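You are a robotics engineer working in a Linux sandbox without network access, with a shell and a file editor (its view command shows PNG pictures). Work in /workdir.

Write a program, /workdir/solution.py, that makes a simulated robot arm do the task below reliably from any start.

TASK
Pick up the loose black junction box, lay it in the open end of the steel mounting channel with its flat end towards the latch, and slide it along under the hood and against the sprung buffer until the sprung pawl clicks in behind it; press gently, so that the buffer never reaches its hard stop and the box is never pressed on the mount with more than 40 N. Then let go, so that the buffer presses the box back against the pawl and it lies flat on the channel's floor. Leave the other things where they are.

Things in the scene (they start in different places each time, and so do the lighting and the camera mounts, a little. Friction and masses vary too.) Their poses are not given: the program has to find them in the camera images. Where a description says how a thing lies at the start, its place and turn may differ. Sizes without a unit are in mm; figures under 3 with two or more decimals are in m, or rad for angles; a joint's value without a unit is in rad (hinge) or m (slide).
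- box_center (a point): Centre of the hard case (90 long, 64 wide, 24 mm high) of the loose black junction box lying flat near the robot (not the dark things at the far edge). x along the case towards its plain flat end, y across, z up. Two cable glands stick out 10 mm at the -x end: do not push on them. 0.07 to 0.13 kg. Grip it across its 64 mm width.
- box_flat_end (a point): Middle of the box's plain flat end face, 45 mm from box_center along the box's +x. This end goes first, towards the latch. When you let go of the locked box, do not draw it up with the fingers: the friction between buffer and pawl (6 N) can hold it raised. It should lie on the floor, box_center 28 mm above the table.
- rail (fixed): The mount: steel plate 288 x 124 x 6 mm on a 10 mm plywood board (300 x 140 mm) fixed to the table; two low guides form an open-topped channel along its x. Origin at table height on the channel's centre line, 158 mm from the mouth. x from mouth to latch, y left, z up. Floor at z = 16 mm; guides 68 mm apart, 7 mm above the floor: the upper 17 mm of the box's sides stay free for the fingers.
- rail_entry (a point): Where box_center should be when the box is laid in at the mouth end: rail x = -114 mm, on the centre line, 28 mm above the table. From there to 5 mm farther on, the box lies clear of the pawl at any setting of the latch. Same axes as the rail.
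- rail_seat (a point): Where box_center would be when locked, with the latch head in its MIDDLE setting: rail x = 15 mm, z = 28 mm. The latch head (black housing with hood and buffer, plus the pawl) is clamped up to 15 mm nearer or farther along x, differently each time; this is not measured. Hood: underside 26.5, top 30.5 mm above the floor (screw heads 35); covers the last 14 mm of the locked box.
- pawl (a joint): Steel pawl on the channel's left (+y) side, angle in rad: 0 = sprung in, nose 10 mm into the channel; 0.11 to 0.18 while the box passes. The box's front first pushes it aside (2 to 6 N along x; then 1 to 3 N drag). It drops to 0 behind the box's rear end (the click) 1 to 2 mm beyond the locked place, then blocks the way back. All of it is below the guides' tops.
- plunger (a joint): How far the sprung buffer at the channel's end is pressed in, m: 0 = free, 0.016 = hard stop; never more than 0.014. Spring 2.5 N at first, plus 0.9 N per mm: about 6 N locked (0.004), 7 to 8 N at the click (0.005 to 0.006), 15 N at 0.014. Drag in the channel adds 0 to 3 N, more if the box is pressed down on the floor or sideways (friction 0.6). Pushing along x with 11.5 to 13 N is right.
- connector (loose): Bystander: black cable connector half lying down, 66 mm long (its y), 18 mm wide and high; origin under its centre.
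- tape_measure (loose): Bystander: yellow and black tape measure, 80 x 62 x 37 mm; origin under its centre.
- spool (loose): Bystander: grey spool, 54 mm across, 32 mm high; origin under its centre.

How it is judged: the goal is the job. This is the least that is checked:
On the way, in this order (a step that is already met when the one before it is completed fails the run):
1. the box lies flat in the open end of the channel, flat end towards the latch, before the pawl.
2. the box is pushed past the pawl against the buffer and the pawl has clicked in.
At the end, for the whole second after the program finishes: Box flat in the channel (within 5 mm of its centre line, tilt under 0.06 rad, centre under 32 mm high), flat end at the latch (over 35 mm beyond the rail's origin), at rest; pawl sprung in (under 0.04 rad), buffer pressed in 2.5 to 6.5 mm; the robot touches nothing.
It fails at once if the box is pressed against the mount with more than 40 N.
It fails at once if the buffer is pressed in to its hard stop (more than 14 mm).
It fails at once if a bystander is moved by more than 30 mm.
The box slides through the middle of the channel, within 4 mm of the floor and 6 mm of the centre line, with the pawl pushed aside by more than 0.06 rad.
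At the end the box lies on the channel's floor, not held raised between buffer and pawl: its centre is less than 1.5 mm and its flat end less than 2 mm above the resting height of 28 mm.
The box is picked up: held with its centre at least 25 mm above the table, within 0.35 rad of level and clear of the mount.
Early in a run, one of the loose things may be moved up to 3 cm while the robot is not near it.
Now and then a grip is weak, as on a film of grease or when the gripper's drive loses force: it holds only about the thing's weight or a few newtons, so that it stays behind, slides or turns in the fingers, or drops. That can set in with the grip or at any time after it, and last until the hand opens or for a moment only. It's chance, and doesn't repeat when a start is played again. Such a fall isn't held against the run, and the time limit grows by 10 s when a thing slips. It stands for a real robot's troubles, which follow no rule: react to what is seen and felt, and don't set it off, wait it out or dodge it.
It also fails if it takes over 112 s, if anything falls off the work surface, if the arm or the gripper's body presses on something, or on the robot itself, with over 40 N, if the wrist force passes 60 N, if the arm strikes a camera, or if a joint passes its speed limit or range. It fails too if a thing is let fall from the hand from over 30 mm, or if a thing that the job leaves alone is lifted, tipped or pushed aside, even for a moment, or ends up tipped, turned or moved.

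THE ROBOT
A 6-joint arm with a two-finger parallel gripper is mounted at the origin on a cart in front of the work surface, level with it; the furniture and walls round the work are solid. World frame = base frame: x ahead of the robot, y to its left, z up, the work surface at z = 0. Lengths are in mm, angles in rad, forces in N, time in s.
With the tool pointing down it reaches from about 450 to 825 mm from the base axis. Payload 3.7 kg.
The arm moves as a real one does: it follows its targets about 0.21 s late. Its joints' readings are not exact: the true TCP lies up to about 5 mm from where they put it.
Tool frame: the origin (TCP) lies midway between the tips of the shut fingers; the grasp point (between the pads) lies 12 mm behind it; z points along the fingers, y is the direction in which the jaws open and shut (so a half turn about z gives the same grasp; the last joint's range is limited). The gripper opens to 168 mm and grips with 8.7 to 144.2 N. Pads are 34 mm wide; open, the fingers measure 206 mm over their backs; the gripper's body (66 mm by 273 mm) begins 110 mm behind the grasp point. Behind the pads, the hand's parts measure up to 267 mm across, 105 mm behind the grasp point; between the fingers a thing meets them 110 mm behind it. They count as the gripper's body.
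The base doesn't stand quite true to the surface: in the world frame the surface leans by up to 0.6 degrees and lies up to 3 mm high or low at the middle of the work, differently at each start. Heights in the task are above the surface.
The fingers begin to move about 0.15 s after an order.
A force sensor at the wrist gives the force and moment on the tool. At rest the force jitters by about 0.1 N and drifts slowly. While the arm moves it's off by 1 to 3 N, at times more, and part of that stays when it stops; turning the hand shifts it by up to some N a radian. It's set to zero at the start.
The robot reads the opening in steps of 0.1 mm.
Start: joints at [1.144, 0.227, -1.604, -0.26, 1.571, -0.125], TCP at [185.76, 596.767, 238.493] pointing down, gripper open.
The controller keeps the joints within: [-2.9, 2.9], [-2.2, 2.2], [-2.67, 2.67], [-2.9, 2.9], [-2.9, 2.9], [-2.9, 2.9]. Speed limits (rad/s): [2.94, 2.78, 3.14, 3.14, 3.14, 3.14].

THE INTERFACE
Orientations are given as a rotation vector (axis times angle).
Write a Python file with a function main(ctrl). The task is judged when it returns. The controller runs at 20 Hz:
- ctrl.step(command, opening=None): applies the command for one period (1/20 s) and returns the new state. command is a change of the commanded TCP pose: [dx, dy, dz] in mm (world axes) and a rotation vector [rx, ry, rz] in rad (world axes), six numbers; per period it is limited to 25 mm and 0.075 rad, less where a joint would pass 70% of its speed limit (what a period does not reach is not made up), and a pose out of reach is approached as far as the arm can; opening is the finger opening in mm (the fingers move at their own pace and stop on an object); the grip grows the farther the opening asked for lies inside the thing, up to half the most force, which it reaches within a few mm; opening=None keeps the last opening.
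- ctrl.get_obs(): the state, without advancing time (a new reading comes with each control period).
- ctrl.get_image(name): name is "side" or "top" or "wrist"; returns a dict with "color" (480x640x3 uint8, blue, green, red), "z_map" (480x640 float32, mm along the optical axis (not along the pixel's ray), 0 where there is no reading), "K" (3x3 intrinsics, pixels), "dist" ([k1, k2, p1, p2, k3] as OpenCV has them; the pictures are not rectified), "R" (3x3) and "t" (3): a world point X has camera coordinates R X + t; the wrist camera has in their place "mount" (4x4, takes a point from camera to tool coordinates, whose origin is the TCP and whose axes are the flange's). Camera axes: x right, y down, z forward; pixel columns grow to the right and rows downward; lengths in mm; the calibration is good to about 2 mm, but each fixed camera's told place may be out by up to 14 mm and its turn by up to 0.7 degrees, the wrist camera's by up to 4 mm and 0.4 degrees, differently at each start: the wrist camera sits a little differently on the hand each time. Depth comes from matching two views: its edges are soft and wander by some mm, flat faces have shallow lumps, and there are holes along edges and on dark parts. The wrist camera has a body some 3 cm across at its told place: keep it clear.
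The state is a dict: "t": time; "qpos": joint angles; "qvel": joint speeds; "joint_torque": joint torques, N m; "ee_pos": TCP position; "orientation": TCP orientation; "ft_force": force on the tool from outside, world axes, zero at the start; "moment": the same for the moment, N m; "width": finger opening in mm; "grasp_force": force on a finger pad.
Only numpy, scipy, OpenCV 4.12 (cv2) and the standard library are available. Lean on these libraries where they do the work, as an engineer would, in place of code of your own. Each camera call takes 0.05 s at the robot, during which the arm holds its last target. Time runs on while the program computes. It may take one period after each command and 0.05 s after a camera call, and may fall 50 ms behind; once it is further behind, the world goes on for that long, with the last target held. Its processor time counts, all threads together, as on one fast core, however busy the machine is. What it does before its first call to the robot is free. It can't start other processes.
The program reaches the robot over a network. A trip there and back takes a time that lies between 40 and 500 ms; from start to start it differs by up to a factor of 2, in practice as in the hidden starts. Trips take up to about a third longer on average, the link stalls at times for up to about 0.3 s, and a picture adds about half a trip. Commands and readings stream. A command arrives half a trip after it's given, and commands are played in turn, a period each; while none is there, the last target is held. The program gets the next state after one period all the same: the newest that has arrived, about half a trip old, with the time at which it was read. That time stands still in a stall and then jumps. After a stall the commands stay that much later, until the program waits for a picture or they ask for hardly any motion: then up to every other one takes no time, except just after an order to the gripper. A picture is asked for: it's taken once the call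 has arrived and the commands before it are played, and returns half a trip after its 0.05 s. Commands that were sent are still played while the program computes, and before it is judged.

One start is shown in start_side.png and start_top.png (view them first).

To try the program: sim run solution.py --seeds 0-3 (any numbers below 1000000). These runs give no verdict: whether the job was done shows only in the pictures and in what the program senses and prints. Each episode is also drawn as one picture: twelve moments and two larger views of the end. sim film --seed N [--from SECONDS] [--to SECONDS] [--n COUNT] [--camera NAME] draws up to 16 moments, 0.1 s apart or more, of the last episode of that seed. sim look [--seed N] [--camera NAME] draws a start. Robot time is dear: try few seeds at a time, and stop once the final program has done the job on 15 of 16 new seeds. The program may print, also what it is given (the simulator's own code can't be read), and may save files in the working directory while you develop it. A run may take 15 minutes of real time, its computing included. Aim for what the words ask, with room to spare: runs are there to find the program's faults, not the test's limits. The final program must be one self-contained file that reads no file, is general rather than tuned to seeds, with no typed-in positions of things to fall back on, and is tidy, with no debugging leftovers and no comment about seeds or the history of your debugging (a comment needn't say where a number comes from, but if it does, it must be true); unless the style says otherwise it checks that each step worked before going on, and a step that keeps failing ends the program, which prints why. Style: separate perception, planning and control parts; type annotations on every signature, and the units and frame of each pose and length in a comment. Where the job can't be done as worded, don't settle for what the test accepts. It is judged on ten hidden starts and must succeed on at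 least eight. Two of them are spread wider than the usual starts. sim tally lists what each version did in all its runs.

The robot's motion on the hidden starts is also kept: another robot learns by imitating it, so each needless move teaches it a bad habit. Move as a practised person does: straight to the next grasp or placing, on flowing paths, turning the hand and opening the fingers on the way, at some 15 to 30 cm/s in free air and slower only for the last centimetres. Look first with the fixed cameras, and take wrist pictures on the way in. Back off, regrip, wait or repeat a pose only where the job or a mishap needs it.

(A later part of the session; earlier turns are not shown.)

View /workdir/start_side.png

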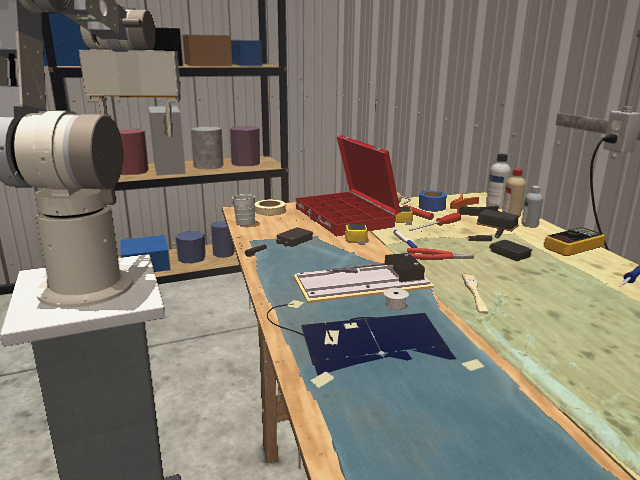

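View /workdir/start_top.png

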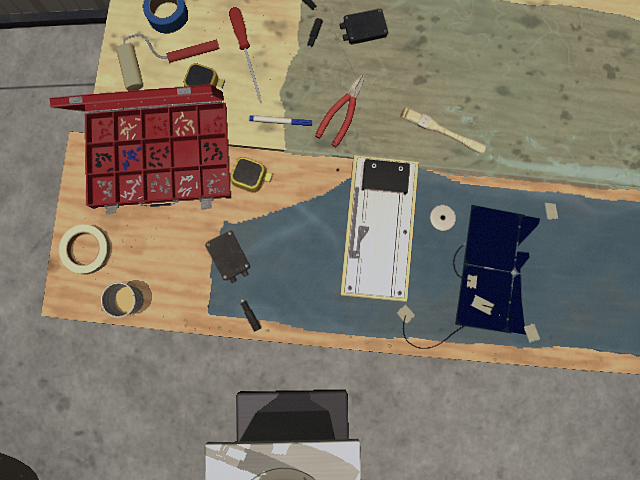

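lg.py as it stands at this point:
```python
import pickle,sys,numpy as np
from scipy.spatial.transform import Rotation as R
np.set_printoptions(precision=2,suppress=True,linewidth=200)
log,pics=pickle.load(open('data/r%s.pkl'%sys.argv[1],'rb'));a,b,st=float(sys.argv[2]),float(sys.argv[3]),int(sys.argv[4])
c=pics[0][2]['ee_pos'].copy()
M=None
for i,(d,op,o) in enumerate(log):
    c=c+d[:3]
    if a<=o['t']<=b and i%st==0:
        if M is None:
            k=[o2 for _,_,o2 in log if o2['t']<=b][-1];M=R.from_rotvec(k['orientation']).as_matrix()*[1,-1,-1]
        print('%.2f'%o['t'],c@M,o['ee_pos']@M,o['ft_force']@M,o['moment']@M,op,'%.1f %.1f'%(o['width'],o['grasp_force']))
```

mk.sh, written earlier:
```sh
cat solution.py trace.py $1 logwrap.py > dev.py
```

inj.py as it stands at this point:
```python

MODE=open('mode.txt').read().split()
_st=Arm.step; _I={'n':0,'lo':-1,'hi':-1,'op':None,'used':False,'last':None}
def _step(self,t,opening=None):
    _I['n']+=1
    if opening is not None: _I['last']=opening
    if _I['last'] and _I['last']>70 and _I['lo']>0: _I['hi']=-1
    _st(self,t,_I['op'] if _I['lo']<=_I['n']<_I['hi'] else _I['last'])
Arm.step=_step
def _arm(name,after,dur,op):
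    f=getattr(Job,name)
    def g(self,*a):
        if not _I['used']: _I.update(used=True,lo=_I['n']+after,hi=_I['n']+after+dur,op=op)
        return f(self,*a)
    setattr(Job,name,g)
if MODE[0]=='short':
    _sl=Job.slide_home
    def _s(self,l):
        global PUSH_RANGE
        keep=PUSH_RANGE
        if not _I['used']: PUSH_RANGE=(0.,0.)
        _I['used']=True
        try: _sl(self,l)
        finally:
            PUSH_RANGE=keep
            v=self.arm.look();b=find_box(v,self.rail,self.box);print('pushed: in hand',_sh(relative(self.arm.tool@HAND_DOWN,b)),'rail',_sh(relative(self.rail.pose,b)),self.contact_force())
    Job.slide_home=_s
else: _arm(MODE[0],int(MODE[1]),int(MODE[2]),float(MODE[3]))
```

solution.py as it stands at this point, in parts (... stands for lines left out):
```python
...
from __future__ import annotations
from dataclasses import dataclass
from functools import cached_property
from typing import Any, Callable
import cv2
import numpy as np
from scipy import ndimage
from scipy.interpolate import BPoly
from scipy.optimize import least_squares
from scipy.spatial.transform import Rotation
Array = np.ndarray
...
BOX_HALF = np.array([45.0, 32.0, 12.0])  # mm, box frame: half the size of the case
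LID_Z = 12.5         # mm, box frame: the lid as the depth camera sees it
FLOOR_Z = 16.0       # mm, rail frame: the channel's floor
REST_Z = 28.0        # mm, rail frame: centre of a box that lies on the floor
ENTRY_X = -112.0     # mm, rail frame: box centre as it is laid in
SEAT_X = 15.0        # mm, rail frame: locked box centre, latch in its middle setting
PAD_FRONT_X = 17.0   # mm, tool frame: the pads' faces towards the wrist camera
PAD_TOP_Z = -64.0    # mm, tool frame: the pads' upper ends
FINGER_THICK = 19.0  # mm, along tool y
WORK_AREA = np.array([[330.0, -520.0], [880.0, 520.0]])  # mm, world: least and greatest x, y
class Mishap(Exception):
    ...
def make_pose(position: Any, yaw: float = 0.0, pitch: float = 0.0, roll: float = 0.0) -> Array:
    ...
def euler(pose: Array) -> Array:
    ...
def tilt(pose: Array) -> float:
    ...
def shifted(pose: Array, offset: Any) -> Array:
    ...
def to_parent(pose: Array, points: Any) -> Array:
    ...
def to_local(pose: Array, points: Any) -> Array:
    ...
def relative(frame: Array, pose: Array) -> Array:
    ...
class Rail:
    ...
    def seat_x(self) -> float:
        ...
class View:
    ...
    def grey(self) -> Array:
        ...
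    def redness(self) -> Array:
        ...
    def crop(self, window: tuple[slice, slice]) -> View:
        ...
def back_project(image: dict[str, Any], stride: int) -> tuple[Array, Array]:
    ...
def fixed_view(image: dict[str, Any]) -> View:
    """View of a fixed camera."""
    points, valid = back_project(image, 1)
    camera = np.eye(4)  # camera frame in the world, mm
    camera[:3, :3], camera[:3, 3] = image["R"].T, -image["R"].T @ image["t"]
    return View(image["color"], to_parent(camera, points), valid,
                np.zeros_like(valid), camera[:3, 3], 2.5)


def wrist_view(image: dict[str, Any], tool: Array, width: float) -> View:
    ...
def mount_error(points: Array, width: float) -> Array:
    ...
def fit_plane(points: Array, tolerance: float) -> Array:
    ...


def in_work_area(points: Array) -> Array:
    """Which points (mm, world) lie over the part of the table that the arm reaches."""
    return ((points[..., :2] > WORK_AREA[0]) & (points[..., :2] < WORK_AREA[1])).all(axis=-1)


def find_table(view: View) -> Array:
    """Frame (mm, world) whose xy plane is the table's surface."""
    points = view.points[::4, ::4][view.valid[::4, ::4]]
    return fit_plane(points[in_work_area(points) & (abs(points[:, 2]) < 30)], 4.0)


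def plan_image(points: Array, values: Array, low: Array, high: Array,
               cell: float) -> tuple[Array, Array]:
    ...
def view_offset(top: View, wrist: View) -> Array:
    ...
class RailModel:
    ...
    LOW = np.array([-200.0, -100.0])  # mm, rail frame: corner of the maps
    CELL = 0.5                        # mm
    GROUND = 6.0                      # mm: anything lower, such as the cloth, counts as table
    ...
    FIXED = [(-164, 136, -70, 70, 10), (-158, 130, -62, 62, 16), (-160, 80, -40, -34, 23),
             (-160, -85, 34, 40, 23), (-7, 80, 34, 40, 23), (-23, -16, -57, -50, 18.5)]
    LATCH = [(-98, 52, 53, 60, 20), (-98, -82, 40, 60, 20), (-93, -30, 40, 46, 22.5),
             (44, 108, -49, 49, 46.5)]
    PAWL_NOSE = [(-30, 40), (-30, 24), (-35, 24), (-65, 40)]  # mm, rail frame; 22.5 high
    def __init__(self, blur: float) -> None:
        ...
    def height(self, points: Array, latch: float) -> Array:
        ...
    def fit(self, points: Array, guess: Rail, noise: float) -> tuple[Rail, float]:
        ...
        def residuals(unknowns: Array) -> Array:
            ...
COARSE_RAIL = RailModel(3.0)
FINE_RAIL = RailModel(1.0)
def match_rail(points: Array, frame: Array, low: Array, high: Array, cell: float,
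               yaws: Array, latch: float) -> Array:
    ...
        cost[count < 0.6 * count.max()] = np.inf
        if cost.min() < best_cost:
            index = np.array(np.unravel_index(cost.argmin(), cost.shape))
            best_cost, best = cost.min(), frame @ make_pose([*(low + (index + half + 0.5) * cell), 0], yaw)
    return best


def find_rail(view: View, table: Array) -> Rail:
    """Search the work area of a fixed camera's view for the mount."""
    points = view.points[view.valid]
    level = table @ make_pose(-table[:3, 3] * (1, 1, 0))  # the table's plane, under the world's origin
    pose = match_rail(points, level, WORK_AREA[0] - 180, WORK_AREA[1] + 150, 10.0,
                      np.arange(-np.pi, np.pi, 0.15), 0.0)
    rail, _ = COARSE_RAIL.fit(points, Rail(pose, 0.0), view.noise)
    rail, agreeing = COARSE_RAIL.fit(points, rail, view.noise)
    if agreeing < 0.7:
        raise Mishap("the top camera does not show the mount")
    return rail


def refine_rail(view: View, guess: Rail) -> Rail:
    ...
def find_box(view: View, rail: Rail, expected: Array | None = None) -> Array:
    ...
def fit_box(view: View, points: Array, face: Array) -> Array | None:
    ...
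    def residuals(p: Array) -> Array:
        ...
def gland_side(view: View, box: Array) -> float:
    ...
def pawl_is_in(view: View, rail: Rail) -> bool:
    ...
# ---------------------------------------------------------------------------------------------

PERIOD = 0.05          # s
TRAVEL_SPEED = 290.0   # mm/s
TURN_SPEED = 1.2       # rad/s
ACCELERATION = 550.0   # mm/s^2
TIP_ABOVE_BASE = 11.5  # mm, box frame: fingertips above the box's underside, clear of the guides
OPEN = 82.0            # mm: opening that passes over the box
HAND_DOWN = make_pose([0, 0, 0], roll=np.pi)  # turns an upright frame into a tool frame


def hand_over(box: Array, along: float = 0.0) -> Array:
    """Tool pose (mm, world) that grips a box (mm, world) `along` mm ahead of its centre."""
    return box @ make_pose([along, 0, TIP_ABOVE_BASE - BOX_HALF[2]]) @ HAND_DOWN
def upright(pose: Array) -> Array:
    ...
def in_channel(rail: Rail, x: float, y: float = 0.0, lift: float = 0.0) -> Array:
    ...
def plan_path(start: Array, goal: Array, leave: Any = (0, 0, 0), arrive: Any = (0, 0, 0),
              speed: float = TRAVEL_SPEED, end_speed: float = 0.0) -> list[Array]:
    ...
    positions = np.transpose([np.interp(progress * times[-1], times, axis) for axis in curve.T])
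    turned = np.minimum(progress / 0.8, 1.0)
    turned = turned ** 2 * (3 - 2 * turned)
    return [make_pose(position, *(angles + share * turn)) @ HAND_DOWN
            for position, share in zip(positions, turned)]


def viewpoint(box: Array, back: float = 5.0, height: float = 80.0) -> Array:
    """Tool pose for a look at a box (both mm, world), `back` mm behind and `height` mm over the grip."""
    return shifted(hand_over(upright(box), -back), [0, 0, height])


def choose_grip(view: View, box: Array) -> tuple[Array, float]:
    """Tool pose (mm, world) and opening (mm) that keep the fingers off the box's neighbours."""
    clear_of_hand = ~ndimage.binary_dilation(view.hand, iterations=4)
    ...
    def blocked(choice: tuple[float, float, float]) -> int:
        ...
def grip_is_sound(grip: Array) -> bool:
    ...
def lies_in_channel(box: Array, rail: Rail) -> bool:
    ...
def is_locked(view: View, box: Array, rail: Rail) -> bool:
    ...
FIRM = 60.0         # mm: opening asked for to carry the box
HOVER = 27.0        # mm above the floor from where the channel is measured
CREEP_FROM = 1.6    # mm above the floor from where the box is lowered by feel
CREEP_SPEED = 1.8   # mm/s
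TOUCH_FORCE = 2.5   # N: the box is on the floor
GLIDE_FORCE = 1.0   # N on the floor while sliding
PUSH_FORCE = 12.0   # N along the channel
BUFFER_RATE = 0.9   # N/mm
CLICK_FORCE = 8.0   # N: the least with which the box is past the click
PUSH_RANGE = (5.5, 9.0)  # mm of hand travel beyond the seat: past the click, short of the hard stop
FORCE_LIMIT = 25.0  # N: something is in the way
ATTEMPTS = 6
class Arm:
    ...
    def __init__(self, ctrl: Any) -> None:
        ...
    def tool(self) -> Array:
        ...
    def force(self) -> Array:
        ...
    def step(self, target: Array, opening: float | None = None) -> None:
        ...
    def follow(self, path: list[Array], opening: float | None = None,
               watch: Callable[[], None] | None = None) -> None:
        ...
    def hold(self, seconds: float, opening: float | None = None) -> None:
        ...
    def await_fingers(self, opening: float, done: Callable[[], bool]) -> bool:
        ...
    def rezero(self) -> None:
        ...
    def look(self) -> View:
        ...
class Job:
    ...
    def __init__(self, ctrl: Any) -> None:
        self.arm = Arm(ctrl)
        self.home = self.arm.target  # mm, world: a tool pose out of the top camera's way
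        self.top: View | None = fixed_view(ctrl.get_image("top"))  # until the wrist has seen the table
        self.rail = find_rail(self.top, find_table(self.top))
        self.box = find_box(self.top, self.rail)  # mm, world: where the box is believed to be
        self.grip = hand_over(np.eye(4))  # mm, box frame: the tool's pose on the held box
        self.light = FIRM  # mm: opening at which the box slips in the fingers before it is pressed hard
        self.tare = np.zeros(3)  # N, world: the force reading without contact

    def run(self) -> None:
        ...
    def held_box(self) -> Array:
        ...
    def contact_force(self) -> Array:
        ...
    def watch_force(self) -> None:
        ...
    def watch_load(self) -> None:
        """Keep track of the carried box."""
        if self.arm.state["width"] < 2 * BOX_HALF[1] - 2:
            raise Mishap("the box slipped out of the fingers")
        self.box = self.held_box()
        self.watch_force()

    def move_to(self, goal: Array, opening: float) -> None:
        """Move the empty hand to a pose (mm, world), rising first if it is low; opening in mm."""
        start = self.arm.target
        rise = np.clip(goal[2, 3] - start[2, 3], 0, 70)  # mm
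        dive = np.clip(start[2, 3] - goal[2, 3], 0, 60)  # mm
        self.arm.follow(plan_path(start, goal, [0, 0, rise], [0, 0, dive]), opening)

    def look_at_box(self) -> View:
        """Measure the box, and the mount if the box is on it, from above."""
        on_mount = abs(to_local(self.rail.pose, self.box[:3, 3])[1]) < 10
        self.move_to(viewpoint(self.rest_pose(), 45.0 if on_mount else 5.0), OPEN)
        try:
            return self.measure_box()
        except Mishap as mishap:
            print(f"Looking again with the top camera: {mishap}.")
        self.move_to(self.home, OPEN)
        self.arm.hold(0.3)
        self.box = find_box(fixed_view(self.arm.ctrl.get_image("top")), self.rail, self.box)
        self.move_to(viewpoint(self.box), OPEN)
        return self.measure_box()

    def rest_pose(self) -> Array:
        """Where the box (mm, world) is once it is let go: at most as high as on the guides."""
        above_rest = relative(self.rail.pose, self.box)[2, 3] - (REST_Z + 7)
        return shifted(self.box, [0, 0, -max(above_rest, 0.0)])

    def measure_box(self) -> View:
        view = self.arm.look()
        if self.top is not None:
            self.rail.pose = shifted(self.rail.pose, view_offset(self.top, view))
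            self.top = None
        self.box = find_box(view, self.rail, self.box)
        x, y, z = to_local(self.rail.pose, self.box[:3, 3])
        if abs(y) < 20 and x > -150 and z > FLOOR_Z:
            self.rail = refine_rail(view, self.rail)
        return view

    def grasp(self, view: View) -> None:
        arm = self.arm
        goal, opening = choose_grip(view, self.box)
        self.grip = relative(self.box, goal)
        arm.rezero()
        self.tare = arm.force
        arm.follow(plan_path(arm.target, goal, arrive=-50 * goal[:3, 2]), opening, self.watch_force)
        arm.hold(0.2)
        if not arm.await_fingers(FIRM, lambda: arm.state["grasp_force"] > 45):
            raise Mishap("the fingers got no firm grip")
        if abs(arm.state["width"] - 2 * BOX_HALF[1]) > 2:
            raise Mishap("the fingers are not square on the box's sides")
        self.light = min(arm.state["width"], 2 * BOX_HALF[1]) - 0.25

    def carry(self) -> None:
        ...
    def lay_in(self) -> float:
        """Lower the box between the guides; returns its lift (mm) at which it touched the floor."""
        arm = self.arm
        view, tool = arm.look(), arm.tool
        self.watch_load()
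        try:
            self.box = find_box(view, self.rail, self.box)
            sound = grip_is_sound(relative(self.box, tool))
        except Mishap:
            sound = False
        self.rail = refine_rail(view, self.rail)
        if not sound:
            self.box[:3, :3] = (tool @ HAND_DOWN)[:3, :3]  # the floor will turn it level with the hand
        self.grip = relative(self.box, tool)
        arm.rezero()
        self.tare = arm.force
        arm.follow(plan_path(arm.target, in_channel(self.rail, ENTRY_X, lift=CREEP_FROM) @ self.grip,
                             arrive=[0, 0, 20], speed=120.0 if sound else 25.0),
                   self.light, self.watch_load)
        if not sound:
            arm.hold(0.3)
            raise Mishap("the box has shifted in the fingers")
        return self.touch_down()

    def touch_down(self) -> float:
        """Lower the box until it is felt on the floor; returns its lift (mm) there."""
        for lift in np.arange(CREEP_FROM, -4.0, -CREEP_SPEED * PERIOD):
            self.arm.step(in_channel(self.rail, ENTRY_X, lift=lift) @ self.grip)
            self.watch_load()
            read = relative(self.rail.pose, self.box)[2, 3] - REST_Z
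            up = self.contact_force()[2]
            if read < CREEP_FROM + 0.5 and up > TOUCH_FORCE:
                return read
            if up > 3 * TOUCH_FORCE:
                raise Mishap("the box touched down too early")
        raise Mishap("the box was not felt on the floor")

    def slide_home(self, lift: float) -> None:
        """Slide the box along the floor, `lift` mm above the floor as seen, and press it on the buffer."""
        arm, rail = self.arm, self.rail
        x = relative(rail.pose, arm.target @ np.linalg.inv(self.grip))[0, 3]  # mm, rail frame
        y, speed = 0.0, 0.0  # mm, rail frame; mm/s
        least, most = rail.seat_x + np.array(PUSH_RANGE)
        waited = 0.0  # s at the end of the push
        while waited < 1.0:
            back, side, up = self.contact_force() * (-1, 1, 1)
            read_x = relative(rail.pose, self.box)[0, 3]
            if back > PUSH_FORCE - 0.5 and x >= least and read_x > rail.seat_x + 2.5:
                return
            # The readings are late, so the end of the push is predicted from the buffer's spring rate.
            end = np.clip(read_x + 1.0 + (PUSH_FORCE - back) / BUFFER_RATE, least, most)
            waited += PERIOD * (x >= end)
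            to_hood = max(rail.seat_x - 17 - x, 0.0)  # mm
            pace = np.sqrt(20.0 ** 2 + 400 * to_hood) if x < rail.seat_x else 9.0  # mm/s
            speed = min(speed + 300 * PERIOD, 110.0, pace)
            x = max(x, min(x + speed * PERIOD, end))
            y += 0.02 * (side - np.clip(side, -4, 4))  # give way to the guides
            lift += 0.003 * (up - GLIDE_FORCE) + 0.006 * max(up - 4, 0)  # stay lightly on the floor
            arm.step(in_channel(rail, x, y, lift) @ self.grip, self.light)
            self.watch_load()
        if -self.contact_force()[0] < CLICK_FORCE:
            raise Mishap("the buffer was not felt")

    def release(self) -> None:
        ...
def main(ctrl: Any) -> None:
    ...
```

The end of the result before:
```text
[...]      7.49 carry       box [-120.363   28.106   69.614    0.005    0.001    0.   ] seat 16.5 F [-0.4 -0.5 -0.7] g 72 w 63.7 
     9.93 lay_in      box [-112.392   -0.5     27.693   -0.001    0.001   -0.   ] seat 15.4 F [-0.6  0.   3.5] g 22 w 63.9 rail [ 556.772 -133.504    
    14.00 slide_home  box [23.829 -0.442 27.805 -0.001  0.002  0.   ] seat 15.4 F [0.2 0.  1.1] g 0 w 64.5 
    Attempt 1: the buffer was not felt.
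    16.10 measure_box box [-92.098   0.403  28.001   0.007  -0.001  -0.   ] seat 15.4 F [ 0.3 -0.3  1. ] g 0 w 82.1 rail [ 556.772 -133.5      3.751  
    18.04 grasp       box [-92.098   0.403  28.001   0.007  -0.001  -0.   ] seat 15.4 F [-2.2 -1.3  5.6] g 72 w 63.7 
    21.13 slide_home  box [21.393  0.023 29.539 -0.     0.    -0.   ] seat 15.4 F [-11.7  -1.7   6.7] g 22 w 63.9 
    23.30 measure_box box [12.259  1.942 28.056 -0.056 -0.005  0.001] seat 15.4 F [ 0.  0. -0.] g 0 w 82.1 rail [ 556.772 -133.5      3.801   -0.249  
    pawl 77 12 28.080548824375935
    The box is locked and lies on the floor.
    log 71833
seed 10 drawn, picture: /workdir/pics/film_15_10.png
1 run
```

```bash
cd /workdir; python3 - <<'E'
s=open('solution.py').read()
def rep(a,b):
    global s
    assert s.count(a)==1,(a,s.count(a)); s=s.replace(a,b)
rep('''        waited = 0.0  # s at the end of the push
''','''        waited, slack = 0.0, 0.0  # s at the end of the push; s without force on the pads
''')
rep('''            self.watch_load()
        if -self''','''            self.watch_load()
            slack = slack + PERIOD if arm.state["grasp_force"] < 4 else 0.0
            if slack > 0.25:
                raise Mishap("the fingers have lost their hold on the box")
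        if -self''')
open('solution.py','w').write(s)
s=open('inj.py').read()
s=s.replace("else: _arm(","""elif MODE[0]=='turn':
    _g=Job.grasp;_c=choose_grip
    def choose_grip(v,b):
        g,o=_c(v,b)
        return (g if _I['used'] else g@make_pose([0,0,-float(MODE[2])],0,float(MODE[1]))),o
    def _gr(self,v):
        _g(self,v)
        if not _I['used']: self.grip=hand_over(np.eye(4))
        _I['used']=True
    Job.grasp=_gr
else: _arm(""")
open('inj.py','w').write(s)
E
sh mk.sh inj.py
run(){ echo "$1" > mode.txt; echo "== $1"; sim run dev.py --seeds $2 | cut -c1-130; }
run "carry 21 5 72" 10; run "carry 26 5 72" 10; run "turn 0.35 3" 11
```

```text
== carry 21 5 72
seed 10: ran (26.25 s, 0.59 s of it while the program computed)
  peaks (forces smoothed over 0.04 s; joint_speed as a share of its limit): {'wrist_N': 14.66, 'joint_speed': 0.27}
  printed:
     0.00 __init__    box [-174.972  220.232   10.89     0.218    0.043    0.004] seat 16.5 F [0. 0. 0.] g 0 w 168.0 rail [ 553.10
     3.90 measure_box box [-173.317  221.307   10.894    0.162   -0.008   -0.006] seat 16.5 F [0.3 0.3 0.1] g 0 w 82.1 rail [ 556.
     5.79 grasp       box [-173.317  221.307   10.894    0.162   -0.008   -0.006] seat 16.5 F [-0.4 -0.2 -0.7] g 72 w 63.7 
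     7.49 carry       box [-120.278   28.2     69.839    0.005    0.       0.   ] seat 16.5 F [-0.4 -0.4  0.4] g 0 w 71.7 
     8.18 lay_in      box [-120.278   28.2     69.839    0.005    0.       0.   ] seat 16.5 F [-0.3  0.1  0. ] g 0 w 60.0 rail [ 5
    Attempt 1: the box slipped out of the fingers.
    10.07 measure_box box [-134.171  123.525   12.575    0.363   -0.007   -0.013] seat 16.5 F [-0.3 -0.3 -0.1] g 0 w 82.1 rail [ 5
    12.18 grasp       box [-134.171  123.525   12.575    0.363   -0.007   -0.013] seat 16.5 F [-0.6  0.1  0.7] g 72 w 63.1 
    13.57 carry       box [-116.87    27.06    73.897    0.046   -0.003   -0.002] seat 16.5 F [ 1.1 -0.6 -0.9] g 72 w 63.1 
    15.65 lay_in      box [-112.353   -0.446   37.31     0.001    0.003    0.002] seat 14.9 F [ 0.  -0.1 -0.1] g 32 w 63.5 rail [ 
    Attempt 2: the box has shifted in the fingers.
    17.75 measure_box box [-113.918   -0.248   27.737    0.016   -0.002    0.   ] seat 14.9 F [ 0.  -0.4  1.1] g 0 w 82.1 rail [ 5
    19.55 grasp       box [-113.918   -0.248   27.737    0.016   -0.002    0.   ] seat 14.9 F [-0.7  0.4  5.1] g 72 w 63.7 
    22.70 slide_home  box [19.739 -0.057 29.53  -0.     0.    -0.   ] seat 14.9 F [-11.7  -1.8   6. ] g 23 w 63.9 
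    24.81 measure_box box [11.547  1.95  28.111 -0.055 -0.004 -0.   ] seat 14.9 F [-0.2  0.2 -0.1] g 0 w 82.1 rail [ 557.076 -133.
    pawl 76 13 28.519516807778402
    The box is locked and lies on the floor.
    log 71833
seed 10 drawn, picture: /workdir/pics/film_16_10.png
1 run
== carry 26 5 72
seed 10: ran (22.72 s, 0.53 s of it while the program computed)
  peaks (forces smoothed over 0.04 s; joint_speed as a share of its limit): {'wrist_N': 15.18, 'joint_speed': 0.21}
  printed:
     0.00 __init__    box [-174.972  220.232   10.89     0.218    0.043    0.004] seat 16.5 F [0. 0. 0.] g 0 w 168.0 rail [ 553.10
     3.88 measure_box box [-173.174  221.388   10.831    0.164   -0.009   -0.005] seat 16.5 F [0.2 0.2 0.3] g 0 w 82.1 rail [ 556.
     5.78 grasp       box [-173.174  221.388   10.831    0.164   -0.009   -0.005] seat 16.5 F [-0.4 -0.2 -1. ] g 72 w 63.7 
     7.47 carry       box [-120.999   30.487   70.113    0.006    0.       0.   ] seat 16.5 F [-0.2 -0.2 -1.9] g 72 w 63.7 
     8.21 lay_in      box [-120.999   30.487   70.113    0.006    0.       0.   ] seat 16.5 F [-0.3  0.  -0.1] g 0 w 60.0 rail [ 5
    Attempt 1: the box slipped out of the fingers.
    10.32 measure_box box [-116.909    5.574   31.935    0.195   -0.018    0.109] seat 16.7 F [-0.2 -0.1 -0.2] g 0 w 82.1 rail [ 5
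    12.19 grasp       box [-116.909    5.574   31.935    0.195   -0.018    0.109] seat 16.7 F [-0.3 -0.   1.5] g 72 w 63.7 
    13.18 carry       box [-111.1      2.363   79.252    0.052   -0.016    0.027] seat 16.7 F [0.3 0.4 1.6] g 72 w 63.7 
    15.61 lay_in      box [-112.005    0.155   27.708    0.       0.      -0.   ] seat 16.7 F [-0.8  0.3  3.9] g 21 w 63.9 rail [ 
    19.11 slide_home  box [23.802  0.221 27.658 -0.     0.003 -0.   ] seat 16.7 F [-11.6  -1.4   5.8] g 21 w 63.9 
    21.26 measure_box box [14.764  1.431 28.153 -0.037 -0.007  0.001] seat 16.7 F [-0.   0.1  0.8] g 0 w 82.1 rail [ 555.016 -132.
    pawl 79 21 28.80024873406845
    The box is locked and lies on the floor.
    log 71833
seed 10 drawn, picture: /workdir/pics/film_17_10.png
1 run
== turn 0.35 3
seed 11: ran (21.14 s, 0.78 s of it while the program computed)
  peaks (forces smoothed over 0.04 s; joint_speed as a share of its limit): {'wrist_N': 15.06, 'joint_speed': 0.54}
  printed:
     0.00 __init__    box [-168.069  272.15    11.087    0.85     0.033    0.002] seat 9.3 F [0. 0. 0.] g 0 w 168.0 rail [ 631.659
     4.55 measure_box box [-165.065  272.113   13.114    0.853   -0.01    -0.006] seat 9.3 F [-0.2  0.1  0.1] g 0 w 82.1 rail [ 65
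     6.33 grasp       box [-165.065  272.113   13.114    0.853   -0.01    -0.006] seat 9.3 F [-1.  -1.4  4.5] g 72 w 63.7 
     8.16 carry       box [-116.648   25.591   69.339    0.023   -0.011    0.001] seat 9.3 F [ 1.3 -0.1 -1.1] g 72 w 63.7 
    10.22 lay_in      box [-110.275   -0.584   40.449    0.001   -0.      -0.002] seat 5.0 F [-1.7 -0.   9. ] g 21 w 63.9 rail [ 6
    Attempt 1: the box has shifted in the fingers.
    12.39 measure_box box [-110.044   -1.563   27.906    0.005   -0.002    0.001] seat 5.0 F [0.2 0.  0.7] g 0 w 82.1 rail [ 649.9
    14.26 grasp       box [-110.044   -1.563   27.906    0.005   -0.002    0.001] seat 5.0 F [-2.1  0.6  5.2] g 72 w 63.7 
    17.43 slide_home  box [ 9.531 -0.092 29.556 -0.     0.001 -0.   ] seat 5.0 F [-11.7  -2.    5.9] g 21 w 63.9 
    19.65 measure_box box [ 2.679  0.048 28.012 -0.042 -0.002  0.   ] seat 5.0 F [ 0.2 -0.1 -0.1] g 0 w 82.1 rail [ 649.961 -243.6
    pawl 67 24 30.170737313065047
    The box is locked and lies on the floor.
    log 76335
seed 11 drawn, picture: /workdir/pics/film_18_11.png
1 run
```

View /workdir/pics/film_16_10.png

```bash
cd /workdir; sim film --seed 11 --from 8 --to 12.5 --n 8 --camera wrist
```

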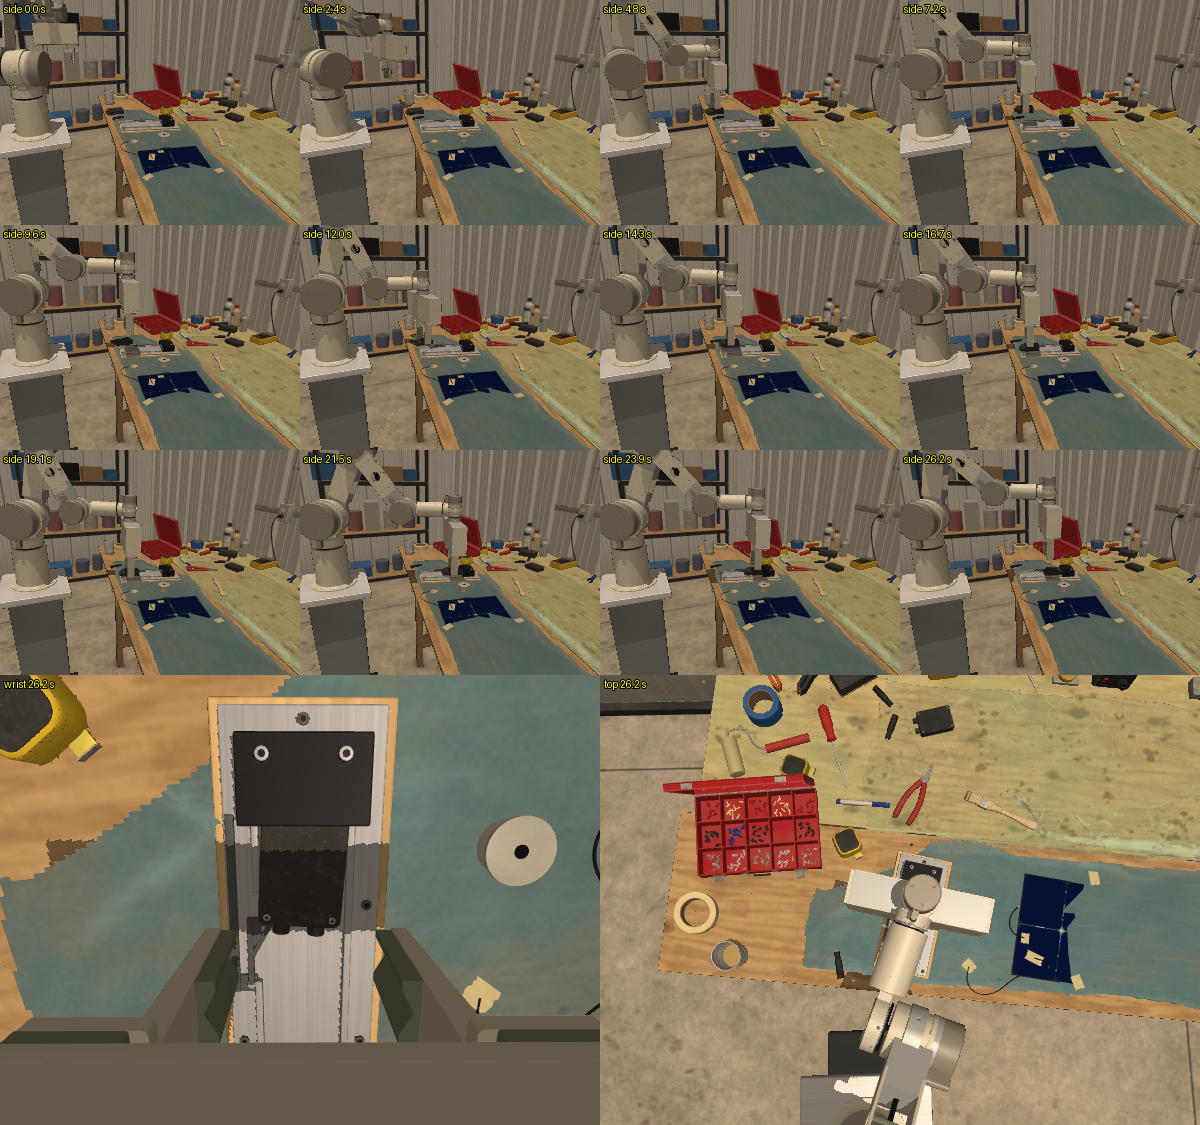

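```text
picture: /workdir/pics/part_0_11.png
```

View /workdir/pics/part_0_11.png

```bash
cd /workdir; for s in $(seq 100 123); do sim look --seed $s --camera top; done | awk '{print $2}' > l.txt; python3 -c "
import cv2,numpy as np
im=[cv2.imread(f.strip())[90:380,60:520] for f in open('l.txt')]
cv2.imwrite('m.png',np.vstack([np.hstack(im[i:i+4]) for i in range(0,24,4)]))"; python3 lg.py 76335 0 4.5 6 | cut -c1-100
```

View /workdir/m.png

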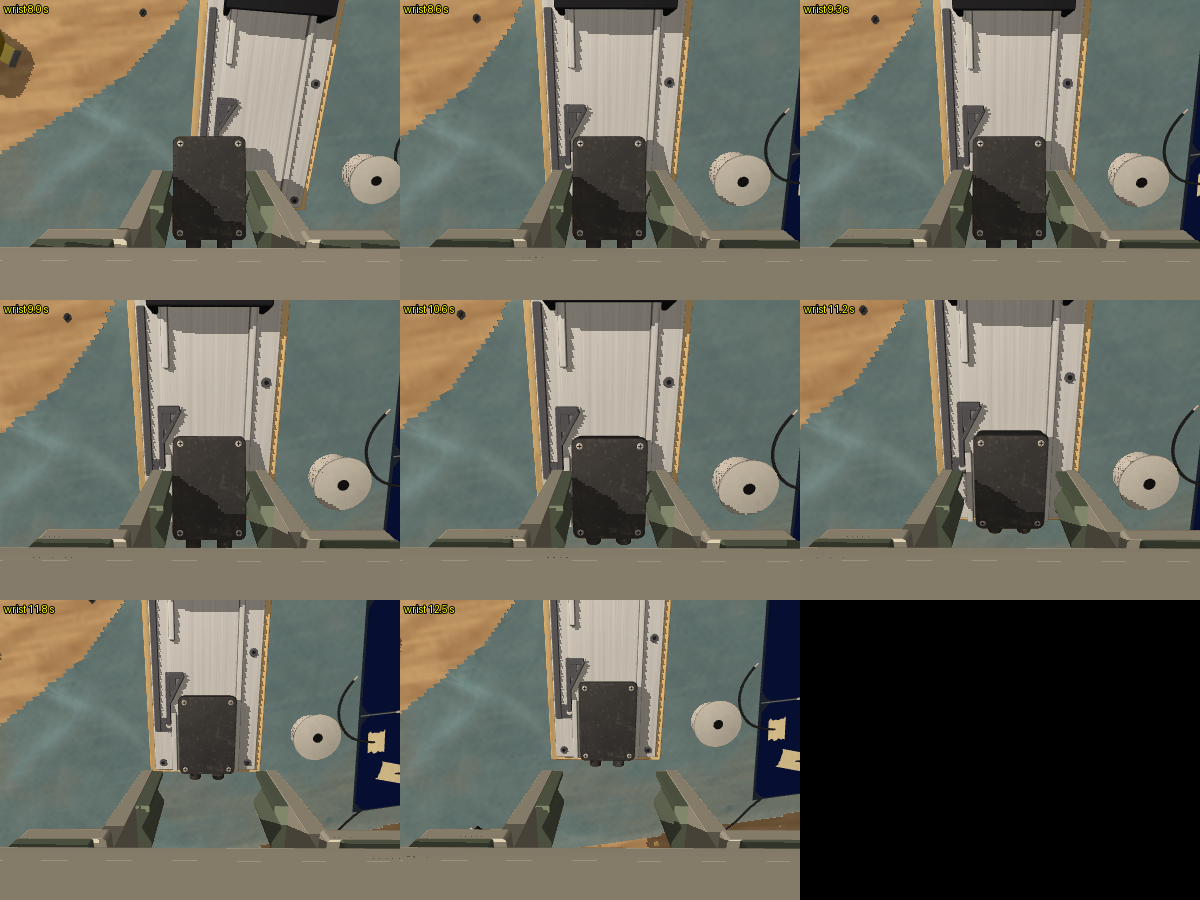

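```text
0.78 [471.17 409.45 237.14] [471.15 410.13 237.24] [-0.06 -0.14 -0.02] [-0.    0.    0.01] 82.0 168.
1.07 [472.6  377.09 232.37] [471.14 410.13 237.24] [ 0.08  0.05 -0.05] [ 0.01 -0.   -0.  ] 82.0 168.
1.36 [475.98 300.21 220.47] [471.64 396.16 234.97] [-0.61  0.59 -0.39] [ 0.15 -0.   -0.  ] 82.0 134.
1.64 [479.74 214.78 206.42] [474.76 342.82 227.95] [-0.02  1.23  0.41] [0.09 0.   0.  ] 82.0 90.4 0.
1.98 [483.49 129.51 191.44] [479.32 252.68 214.39] [-0.28  0.2  -0.71] [-0.01  0.    0.01] 82.0 82.1
2.27 [487.23  44.46 175.26] [482.93 174.18 201.24] [-0.33  0.39 -0.24] [ 0.01  0.01 -0.  ] 82.0 82.1
2.53 [490.96 -40.25 157.38] [486.27  99.14 187.61] [-1.36  0.37  1.81] [-0.01  0.01  0.01] 82.0 82.1
2.88 [ 494.59 -122.72  137.02] [490.9    0.11 168.9 ] [-0.2  -0.02 -0.25] [-0.01 -0.   -0.01] 82.0 8
3.17 [ 497.33 -185.05  117.23] [493.44 -81.55 149.33] [-0.99  0.62 -0.63] [-0.04  0.03  0.01] 82.0 8
3.46 [ 498.94 -221.56   99.06] [ 495.42 -150.6   129.77] [ 0.04 -1.35  1.16] [-0.09  0.    0.  ] 82.
3.72 [ 499.34 -230.81   86.39] [ 497.15 -195.02  114.01] [-0.37  0.42 -0.07] [-0.09  0.02  0.  ] 82.
4.08 [ 499.34 -230.84   85.83] [ 498.89 -225.83   93.59] [-0.39 -1.02 -0.86] [-0.1  -0.    0.01] 82.
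```

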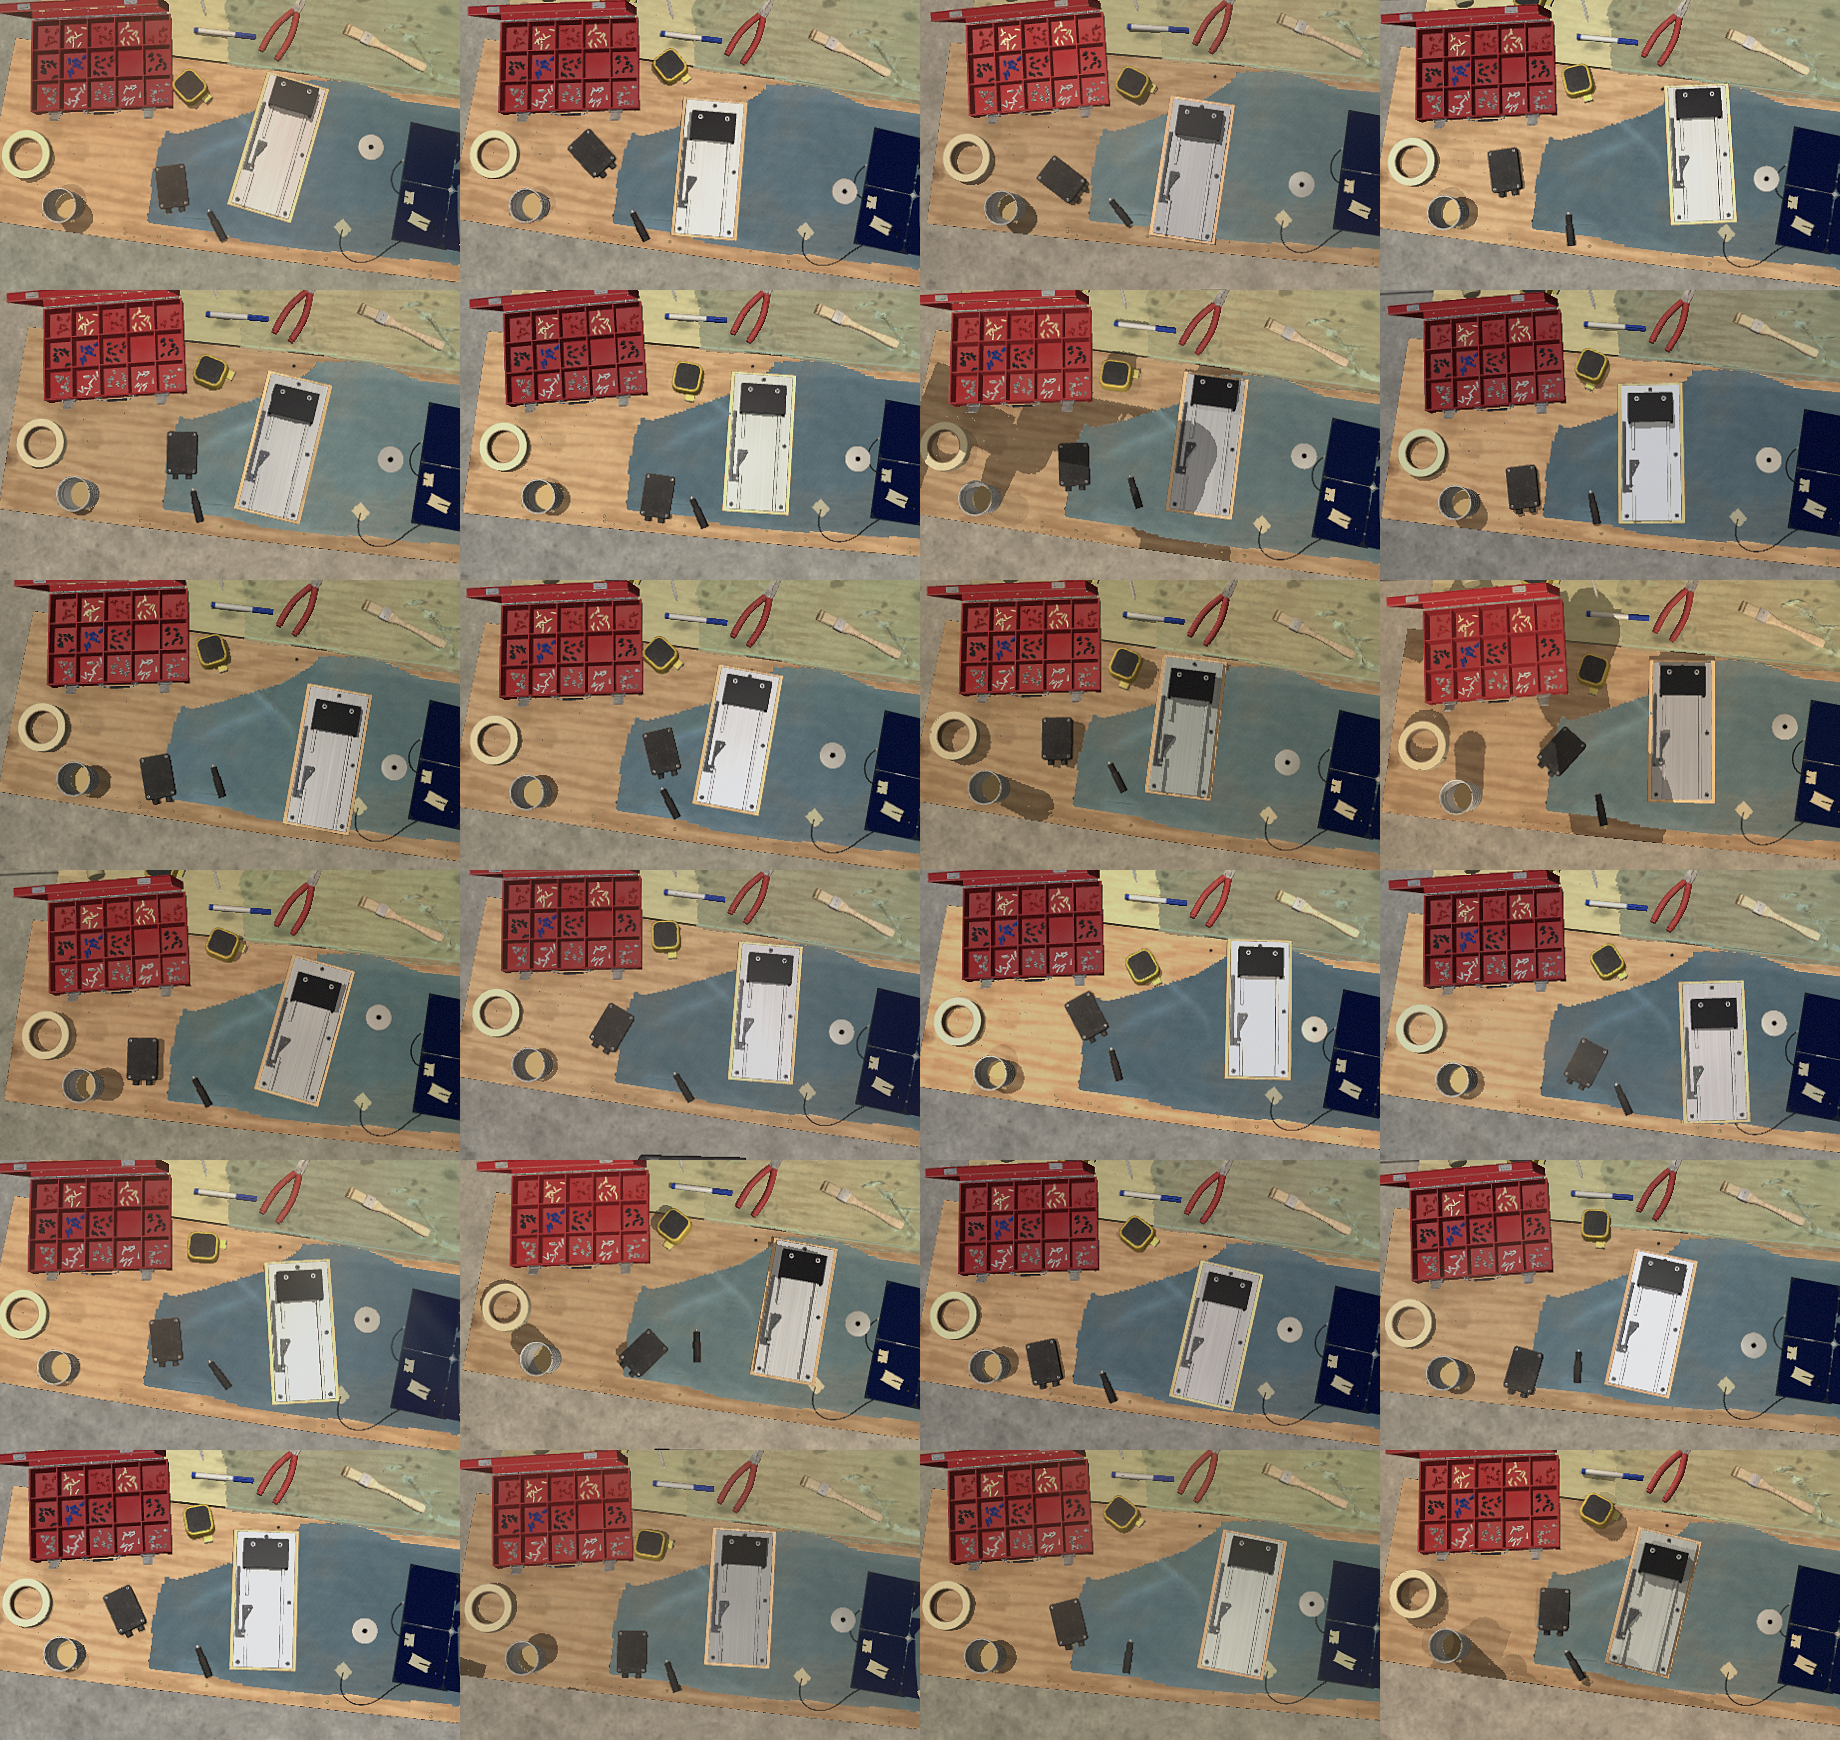

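```bash
cd /workdir; python3 - <<'E'
s=open('solution.py').read()
def rep(a,b):
    global s
    assert s.count(a)==1,(a,s.count(a)); s=s.replace(a,b)
rep('''    """View of a fixed camera."""''','''    """View of a fixed camera, its height corrected so that the table lies at z = 0."""''')
rep('''    return View(image["color"], to_parent(camera, points), valid,
                np.zeros_like(valid), camera[:3, 3], 2.5)''','''    points = to_parent(camera, points)
    error = find_table(points, valid)[:3, 3] * (0, 0, 1)  # mm, world
    return View(image["color"], points - error, valid, np.zeros_like(valid), camera[:3, 3] - error, 2.5)''')
rep('''def find_table(view: View) -> Array:
    """Frame (mm, world) whose xy plane is the table's surface."""
    points = view.points[::4, ::4][view.valid[::4, ::4]]''','''def find_table(points: Array, valid: Array) -> Array:
    """Frame (mm, world) whose xy plane is the table, from a picture's points (mm, world)."""
    points = points[::4, ::4][valid[::4, ::4]]''')
rep("def find_rail(view: View, table: Array) -> Rail:","def find_rail(view: View) -> Rail:")
rep('''    points = view.points[view.valid]
    level''','''    points, table = view.points[view.valid], find_table(view.points, view.valid)
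    level''')
rep("find_rail(self.top, find_table(self.top))","find_rail(self.top)")
rep('''def viewpoint(box: Array, back: float = 5.0, height: float = 80.0) -> Array:
    """Tool pose for a look at a box (both mm, world), `back` mm behind and `height` mm over the grip."""
    return shifted(hand_over(upright(box), -back), [0, 0, height])''','''def viewpoint(box: Array, rail: Rail) -> Array:
    """Tool pose for a look at a box (both mm, world); near the latch it also shows the pawl."""
    x, y, _ = to_local(rail.pose, box[:3, 3])
    pose = hand_over(upright(box), -45.0 if abs(y) < 10 and x > rail.seat_x - 40 else -5.0)
    pose[2, 3] = rail.pose[2, 3] + LOOK_HEIGHT
    return pose''')
rep("OPEN = 82.0 ","LOOK_HEIGHT = 108.0    # mm: fingertips above the table for a look, clear of the things on it\nOPEN = 82.0 ")
rep('''        on_mount = abs(to_local(self.rail.pose, self.box[:3, 3])[1]) < 10
        self.move_to(viewpoint(self.rest_pose(), 45.0 if on_mount else 5.0), OPEN)
''','''        self.move_to(viewpoint(self.box, self.rail))
''')
rep("self.move_to(viewpoint(self.box), OPEN)","self.move_to(viewpoint(self.box, self.rail))")
rep("self.move_to(self.home, OPEN)","self.move_to(self.home)")
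a=s.index("    def rest_pose");b=s.index("    def measure_box");s=s[:a]+s[b:]
rep('''goal: Array, opening: float) -> None:
        """Move the empty hand to a pose (mm, world), rising first if it is low; opening in mm."""''','''goal: Array) -> None:
        """Move the open hand to a pose (mm, world), keeping high over the table on the way."""''')
rep("[0, 0, dive]), opening)","[0, 0, dive]), OPEN)")
rep('''        self.watch_load()
        try:
            self.box = find_box(view''','''        self.box = self.held_box()
        try:
            self.box = find_box(view''')
rep('''        self.tare = arm.force
        arm.follow(plan_path(arm.target, in_channel''','''        self.tare = arm.force
        self.watch_load()
        arm.follow(plan_path(arm.target, in_channel''')
rep("2 * BOX_HALF[1]) - 0.25","2 * BOX_HALF[1]) - 0.12")
open('solution.py','w').write(s)
s=open('inj.py').read()
s=s.replace("else: _arm(","""elif MODE[0]=='mu':
    def _s(self,l):
        F=[]
        for z in np.arange(l,l-4.5,-.1):
            self.arm.step(in_channel(self.rail,ENTRY_X,0,z)@self.grip);F.append(self.contact_force()[2])
            if F[-1]>30: break
        for i in range(10): self.arm.step(in_channel(self.rail,ENTRY_X,0,z)@self.grip);F.append(self.contact_force()[2])
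        print(np.round(F,0),self.arm.state['grasp_force']);self.release();raise SystemExit
    Job.slide_home=_s
else: _arm(""")
open('inj.py','w').write(s)
E
cat > ratio.py <<'E'
exec(open('res.py').read().split('rows=[]')[0])
import glob
for f in sorted(glob.glob('data/r[0-9]*.pkl')):
    log,pics=pickle.load(open(f,'rb'))
    top=fixed_view(pics[0][1]);rail=find_rail(top);b=find_box(top,rail);out=[]
    def ratio(v,b):
        x,y,z=np.moveaxis(to_local(b,v.points),2,0);g=v.grey[(abs(x)<33)&(abs(y)<22)&(abs(z-12)<4)]
        out.append('%.2f/%.2f'%(np.percentile(g,95)/np.percentile(v.grey[::4,::4],75),gland_side(v,b)))
    ratio(top,b)
    for i,(n,im,o,_) in enumerate(pics[1:]):
        if n!='wrist':continue
        v=wrist_view(im,tool(o),o['width'])
        if i==0: rail.pose=shifted(rail.pose,view_offset(top,v))
        try: ratio(v,find_box(v,rail,tool(o)@HAND_DOWN))
        except Mishap: out.append('none')
    print(f,*out)
E
python3 ratio.py; sh mk.sh inj.py; echo mu > mode.txt; sim run dev.py --seeds 106,111 | cut -c1-200
```

```text
data/r51685.pkl 0.38/0.42 0.34/0.92 0.38/0.85 0.29/0.96
data/r56079.pkl 0.38/0.54 0.44/1.00 0.56/0.95 0.55/1.00
data/r56434.pkl 0.45/0.33 0.37/1.00 0.37/0.00 0.44/1.00
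data/r56593.pkl 0.44/0.68 0.45/1.00 0.44/0.94 0.60/0.94 0.61/1.00
data/r60960.pkl 0.48/0.59 0.22/0.69 0.50/0.00 0.57/0.93
data/r69707.pkl 0.47/0.70 0.24/0.96 0.28/0.77 0.30/1.00 0.56/1.00
data/r71590.pkl 0.37/0.65 0.35/1.00 0.27/0.89 0.52/1.00
data/r71833.pkl 0.43/0.40 0.35/1.00 0.48/0.95 0.40/0.98 0.45/0.98 0.50/1.00
data/r76335.pkl 0.38/0.41 0.37/0.54 0.48/0.90 0.50/1.00 0.38/1.00
data/r89486.pkl 0.40/0.45 0.26/0.96 0.29/0.77 0.50/1.00
data/r99705.pkl 0.51/0.37 0.34/1.00 0.56/1.00 0.49/1.00 0.55/1.00 0.43/1.00 0.54/1.00
seed 106: stopped at 13.66 s: the program stopped with an error, or used up its computing time (13.66 s, 0.49 s of it while the program computed)
  peaks (forces smoothed over 0.04 s; joint_speed as a share of its limit): {'wrist_N': 35.34, 'joint_speed': 0.2}
  printed:
     0.00 __init__    box [-99.265 266.453  15.737   0.178   0.001   0.021] seat 29.3 F [0. 0. 0.] g 0 w 168.0 rail [ 588.271 -156.932   -4.154   -0.124   -0.001   -0.006] grip [ 0.   0.  -0.5  0.   0
     4.25 measure_box box [-73.648 264.8    15.817   0.189  -0.013   0.018] seat 29.3 F [ 0.7 -0.3  0.1] g 0 w 82.1 rail [ 594.271 -150.932    0.202   -0.124   -0.001   -0.006] grip [ 0.   0.  -0.5  0
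     6.13 grasp       box [-73.648 264.8    15.817   0.189  -0.013   0.018] seat 29.3 F [-0.6 -0.2  3.1] g 72 w 63.7 
     7.98 carry       box [-106.922   23.288   70.259    0.003   -0.004   -0.   ] seat 29.3 F [-0.2 -0.4 -0.5] g 72 w 63.7 
    10.91 lay_in      box [-112.055   -0.234   27.713   -0.       0.       0.   ] seat 29.9 F [-0.5  0.   3.1] g 17 w 63.9 rail [ 589.712 -152.094    2.759   -0.127   -0.012    0.011] grip [-2.983 -0.
    [ 5.  6.  8. 10. 11. 11. 11. 12. 13. 13. 13. 13. 13. 13. 13. 13. 13. 13. 13. 14. 15. 16. 15. 19. 20. 20. 20. 24. 25. 25. 26. 29. 28. 30. 29. 30. 33. 30. 32. 34. 35. 35. 32. 33.] 16.70183837413788
    log 111274
seed 111: stopped at 13.72 s: the program stopped with an error, or used up its computing time (13.72 s, 0.4 s of it while the program computed)
  peaks (forces smoothed over 0.04 s; joint_speed as a share of its limit): {'wrist_N': 37.57, 'joint_speed': 0.39}
  printed:
     0.00 __init__    box [-62.884 248.559  15.892  -0.725   0.01    0.034] seat 22.7 F [0. 0. 0.] g 0 w 168.0 rail [ 593.089 -153.212   -2.888   -0.047    0.001   -0.015] grip [ 0.   0.  -0.5  0.   0
     4.59 measure_box box [-62.712 247.835  14.405  -0.708   0.004   0.012] seat 22.7 F [-0.6 -0.4  0.4] g 0 w 82.1 rail [ 593.089 -141.212    5.619   -0.047    0.001   -0.015] grip [ 0.   0.  -0.5  0
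     6.47 grasp       box [-62.712 247.835  14.405  -0.708   0.004   0.012] seat 22.7 F [-2.3 -0.3  5.2] g 72 w 63.7 
     8.20 carry       box [-103.874   36.713   72.49    -0.047   -0.001   -0.001] seat 22.7 F [ 1.6 -1.2 -1.1] g 72 w 63.7 
    11.06 lay_in      box [-112.18    -0.301   27.518   -0.001    0.       0.   ] seat 23.7 F [-0.5  0.2  2.7] g 16 w 63.9 rail [ 593.426 -141.444    6.571   -0.041   -0.01    -0.003] grip [-2.259 -0.
    [ 4.  5.  6.  7.  9. 10. 13. 13. 13. 13. 13. 13. 13. 13. 11. 13. 14. 17. 18. 19. 20. 21. 21. 24. 24. 27. 25. 28. 29. 29. 31. 31. 33. 33. 32. 36. 34. 36. 37. 34. 35.] 16.547245681285858
    log 53562
seed 106 drawn, picture: /workdir/pics/film_20_106.png
seed 111 drawn, picture: /workdir/pics/film_20_111.png
2 run
```

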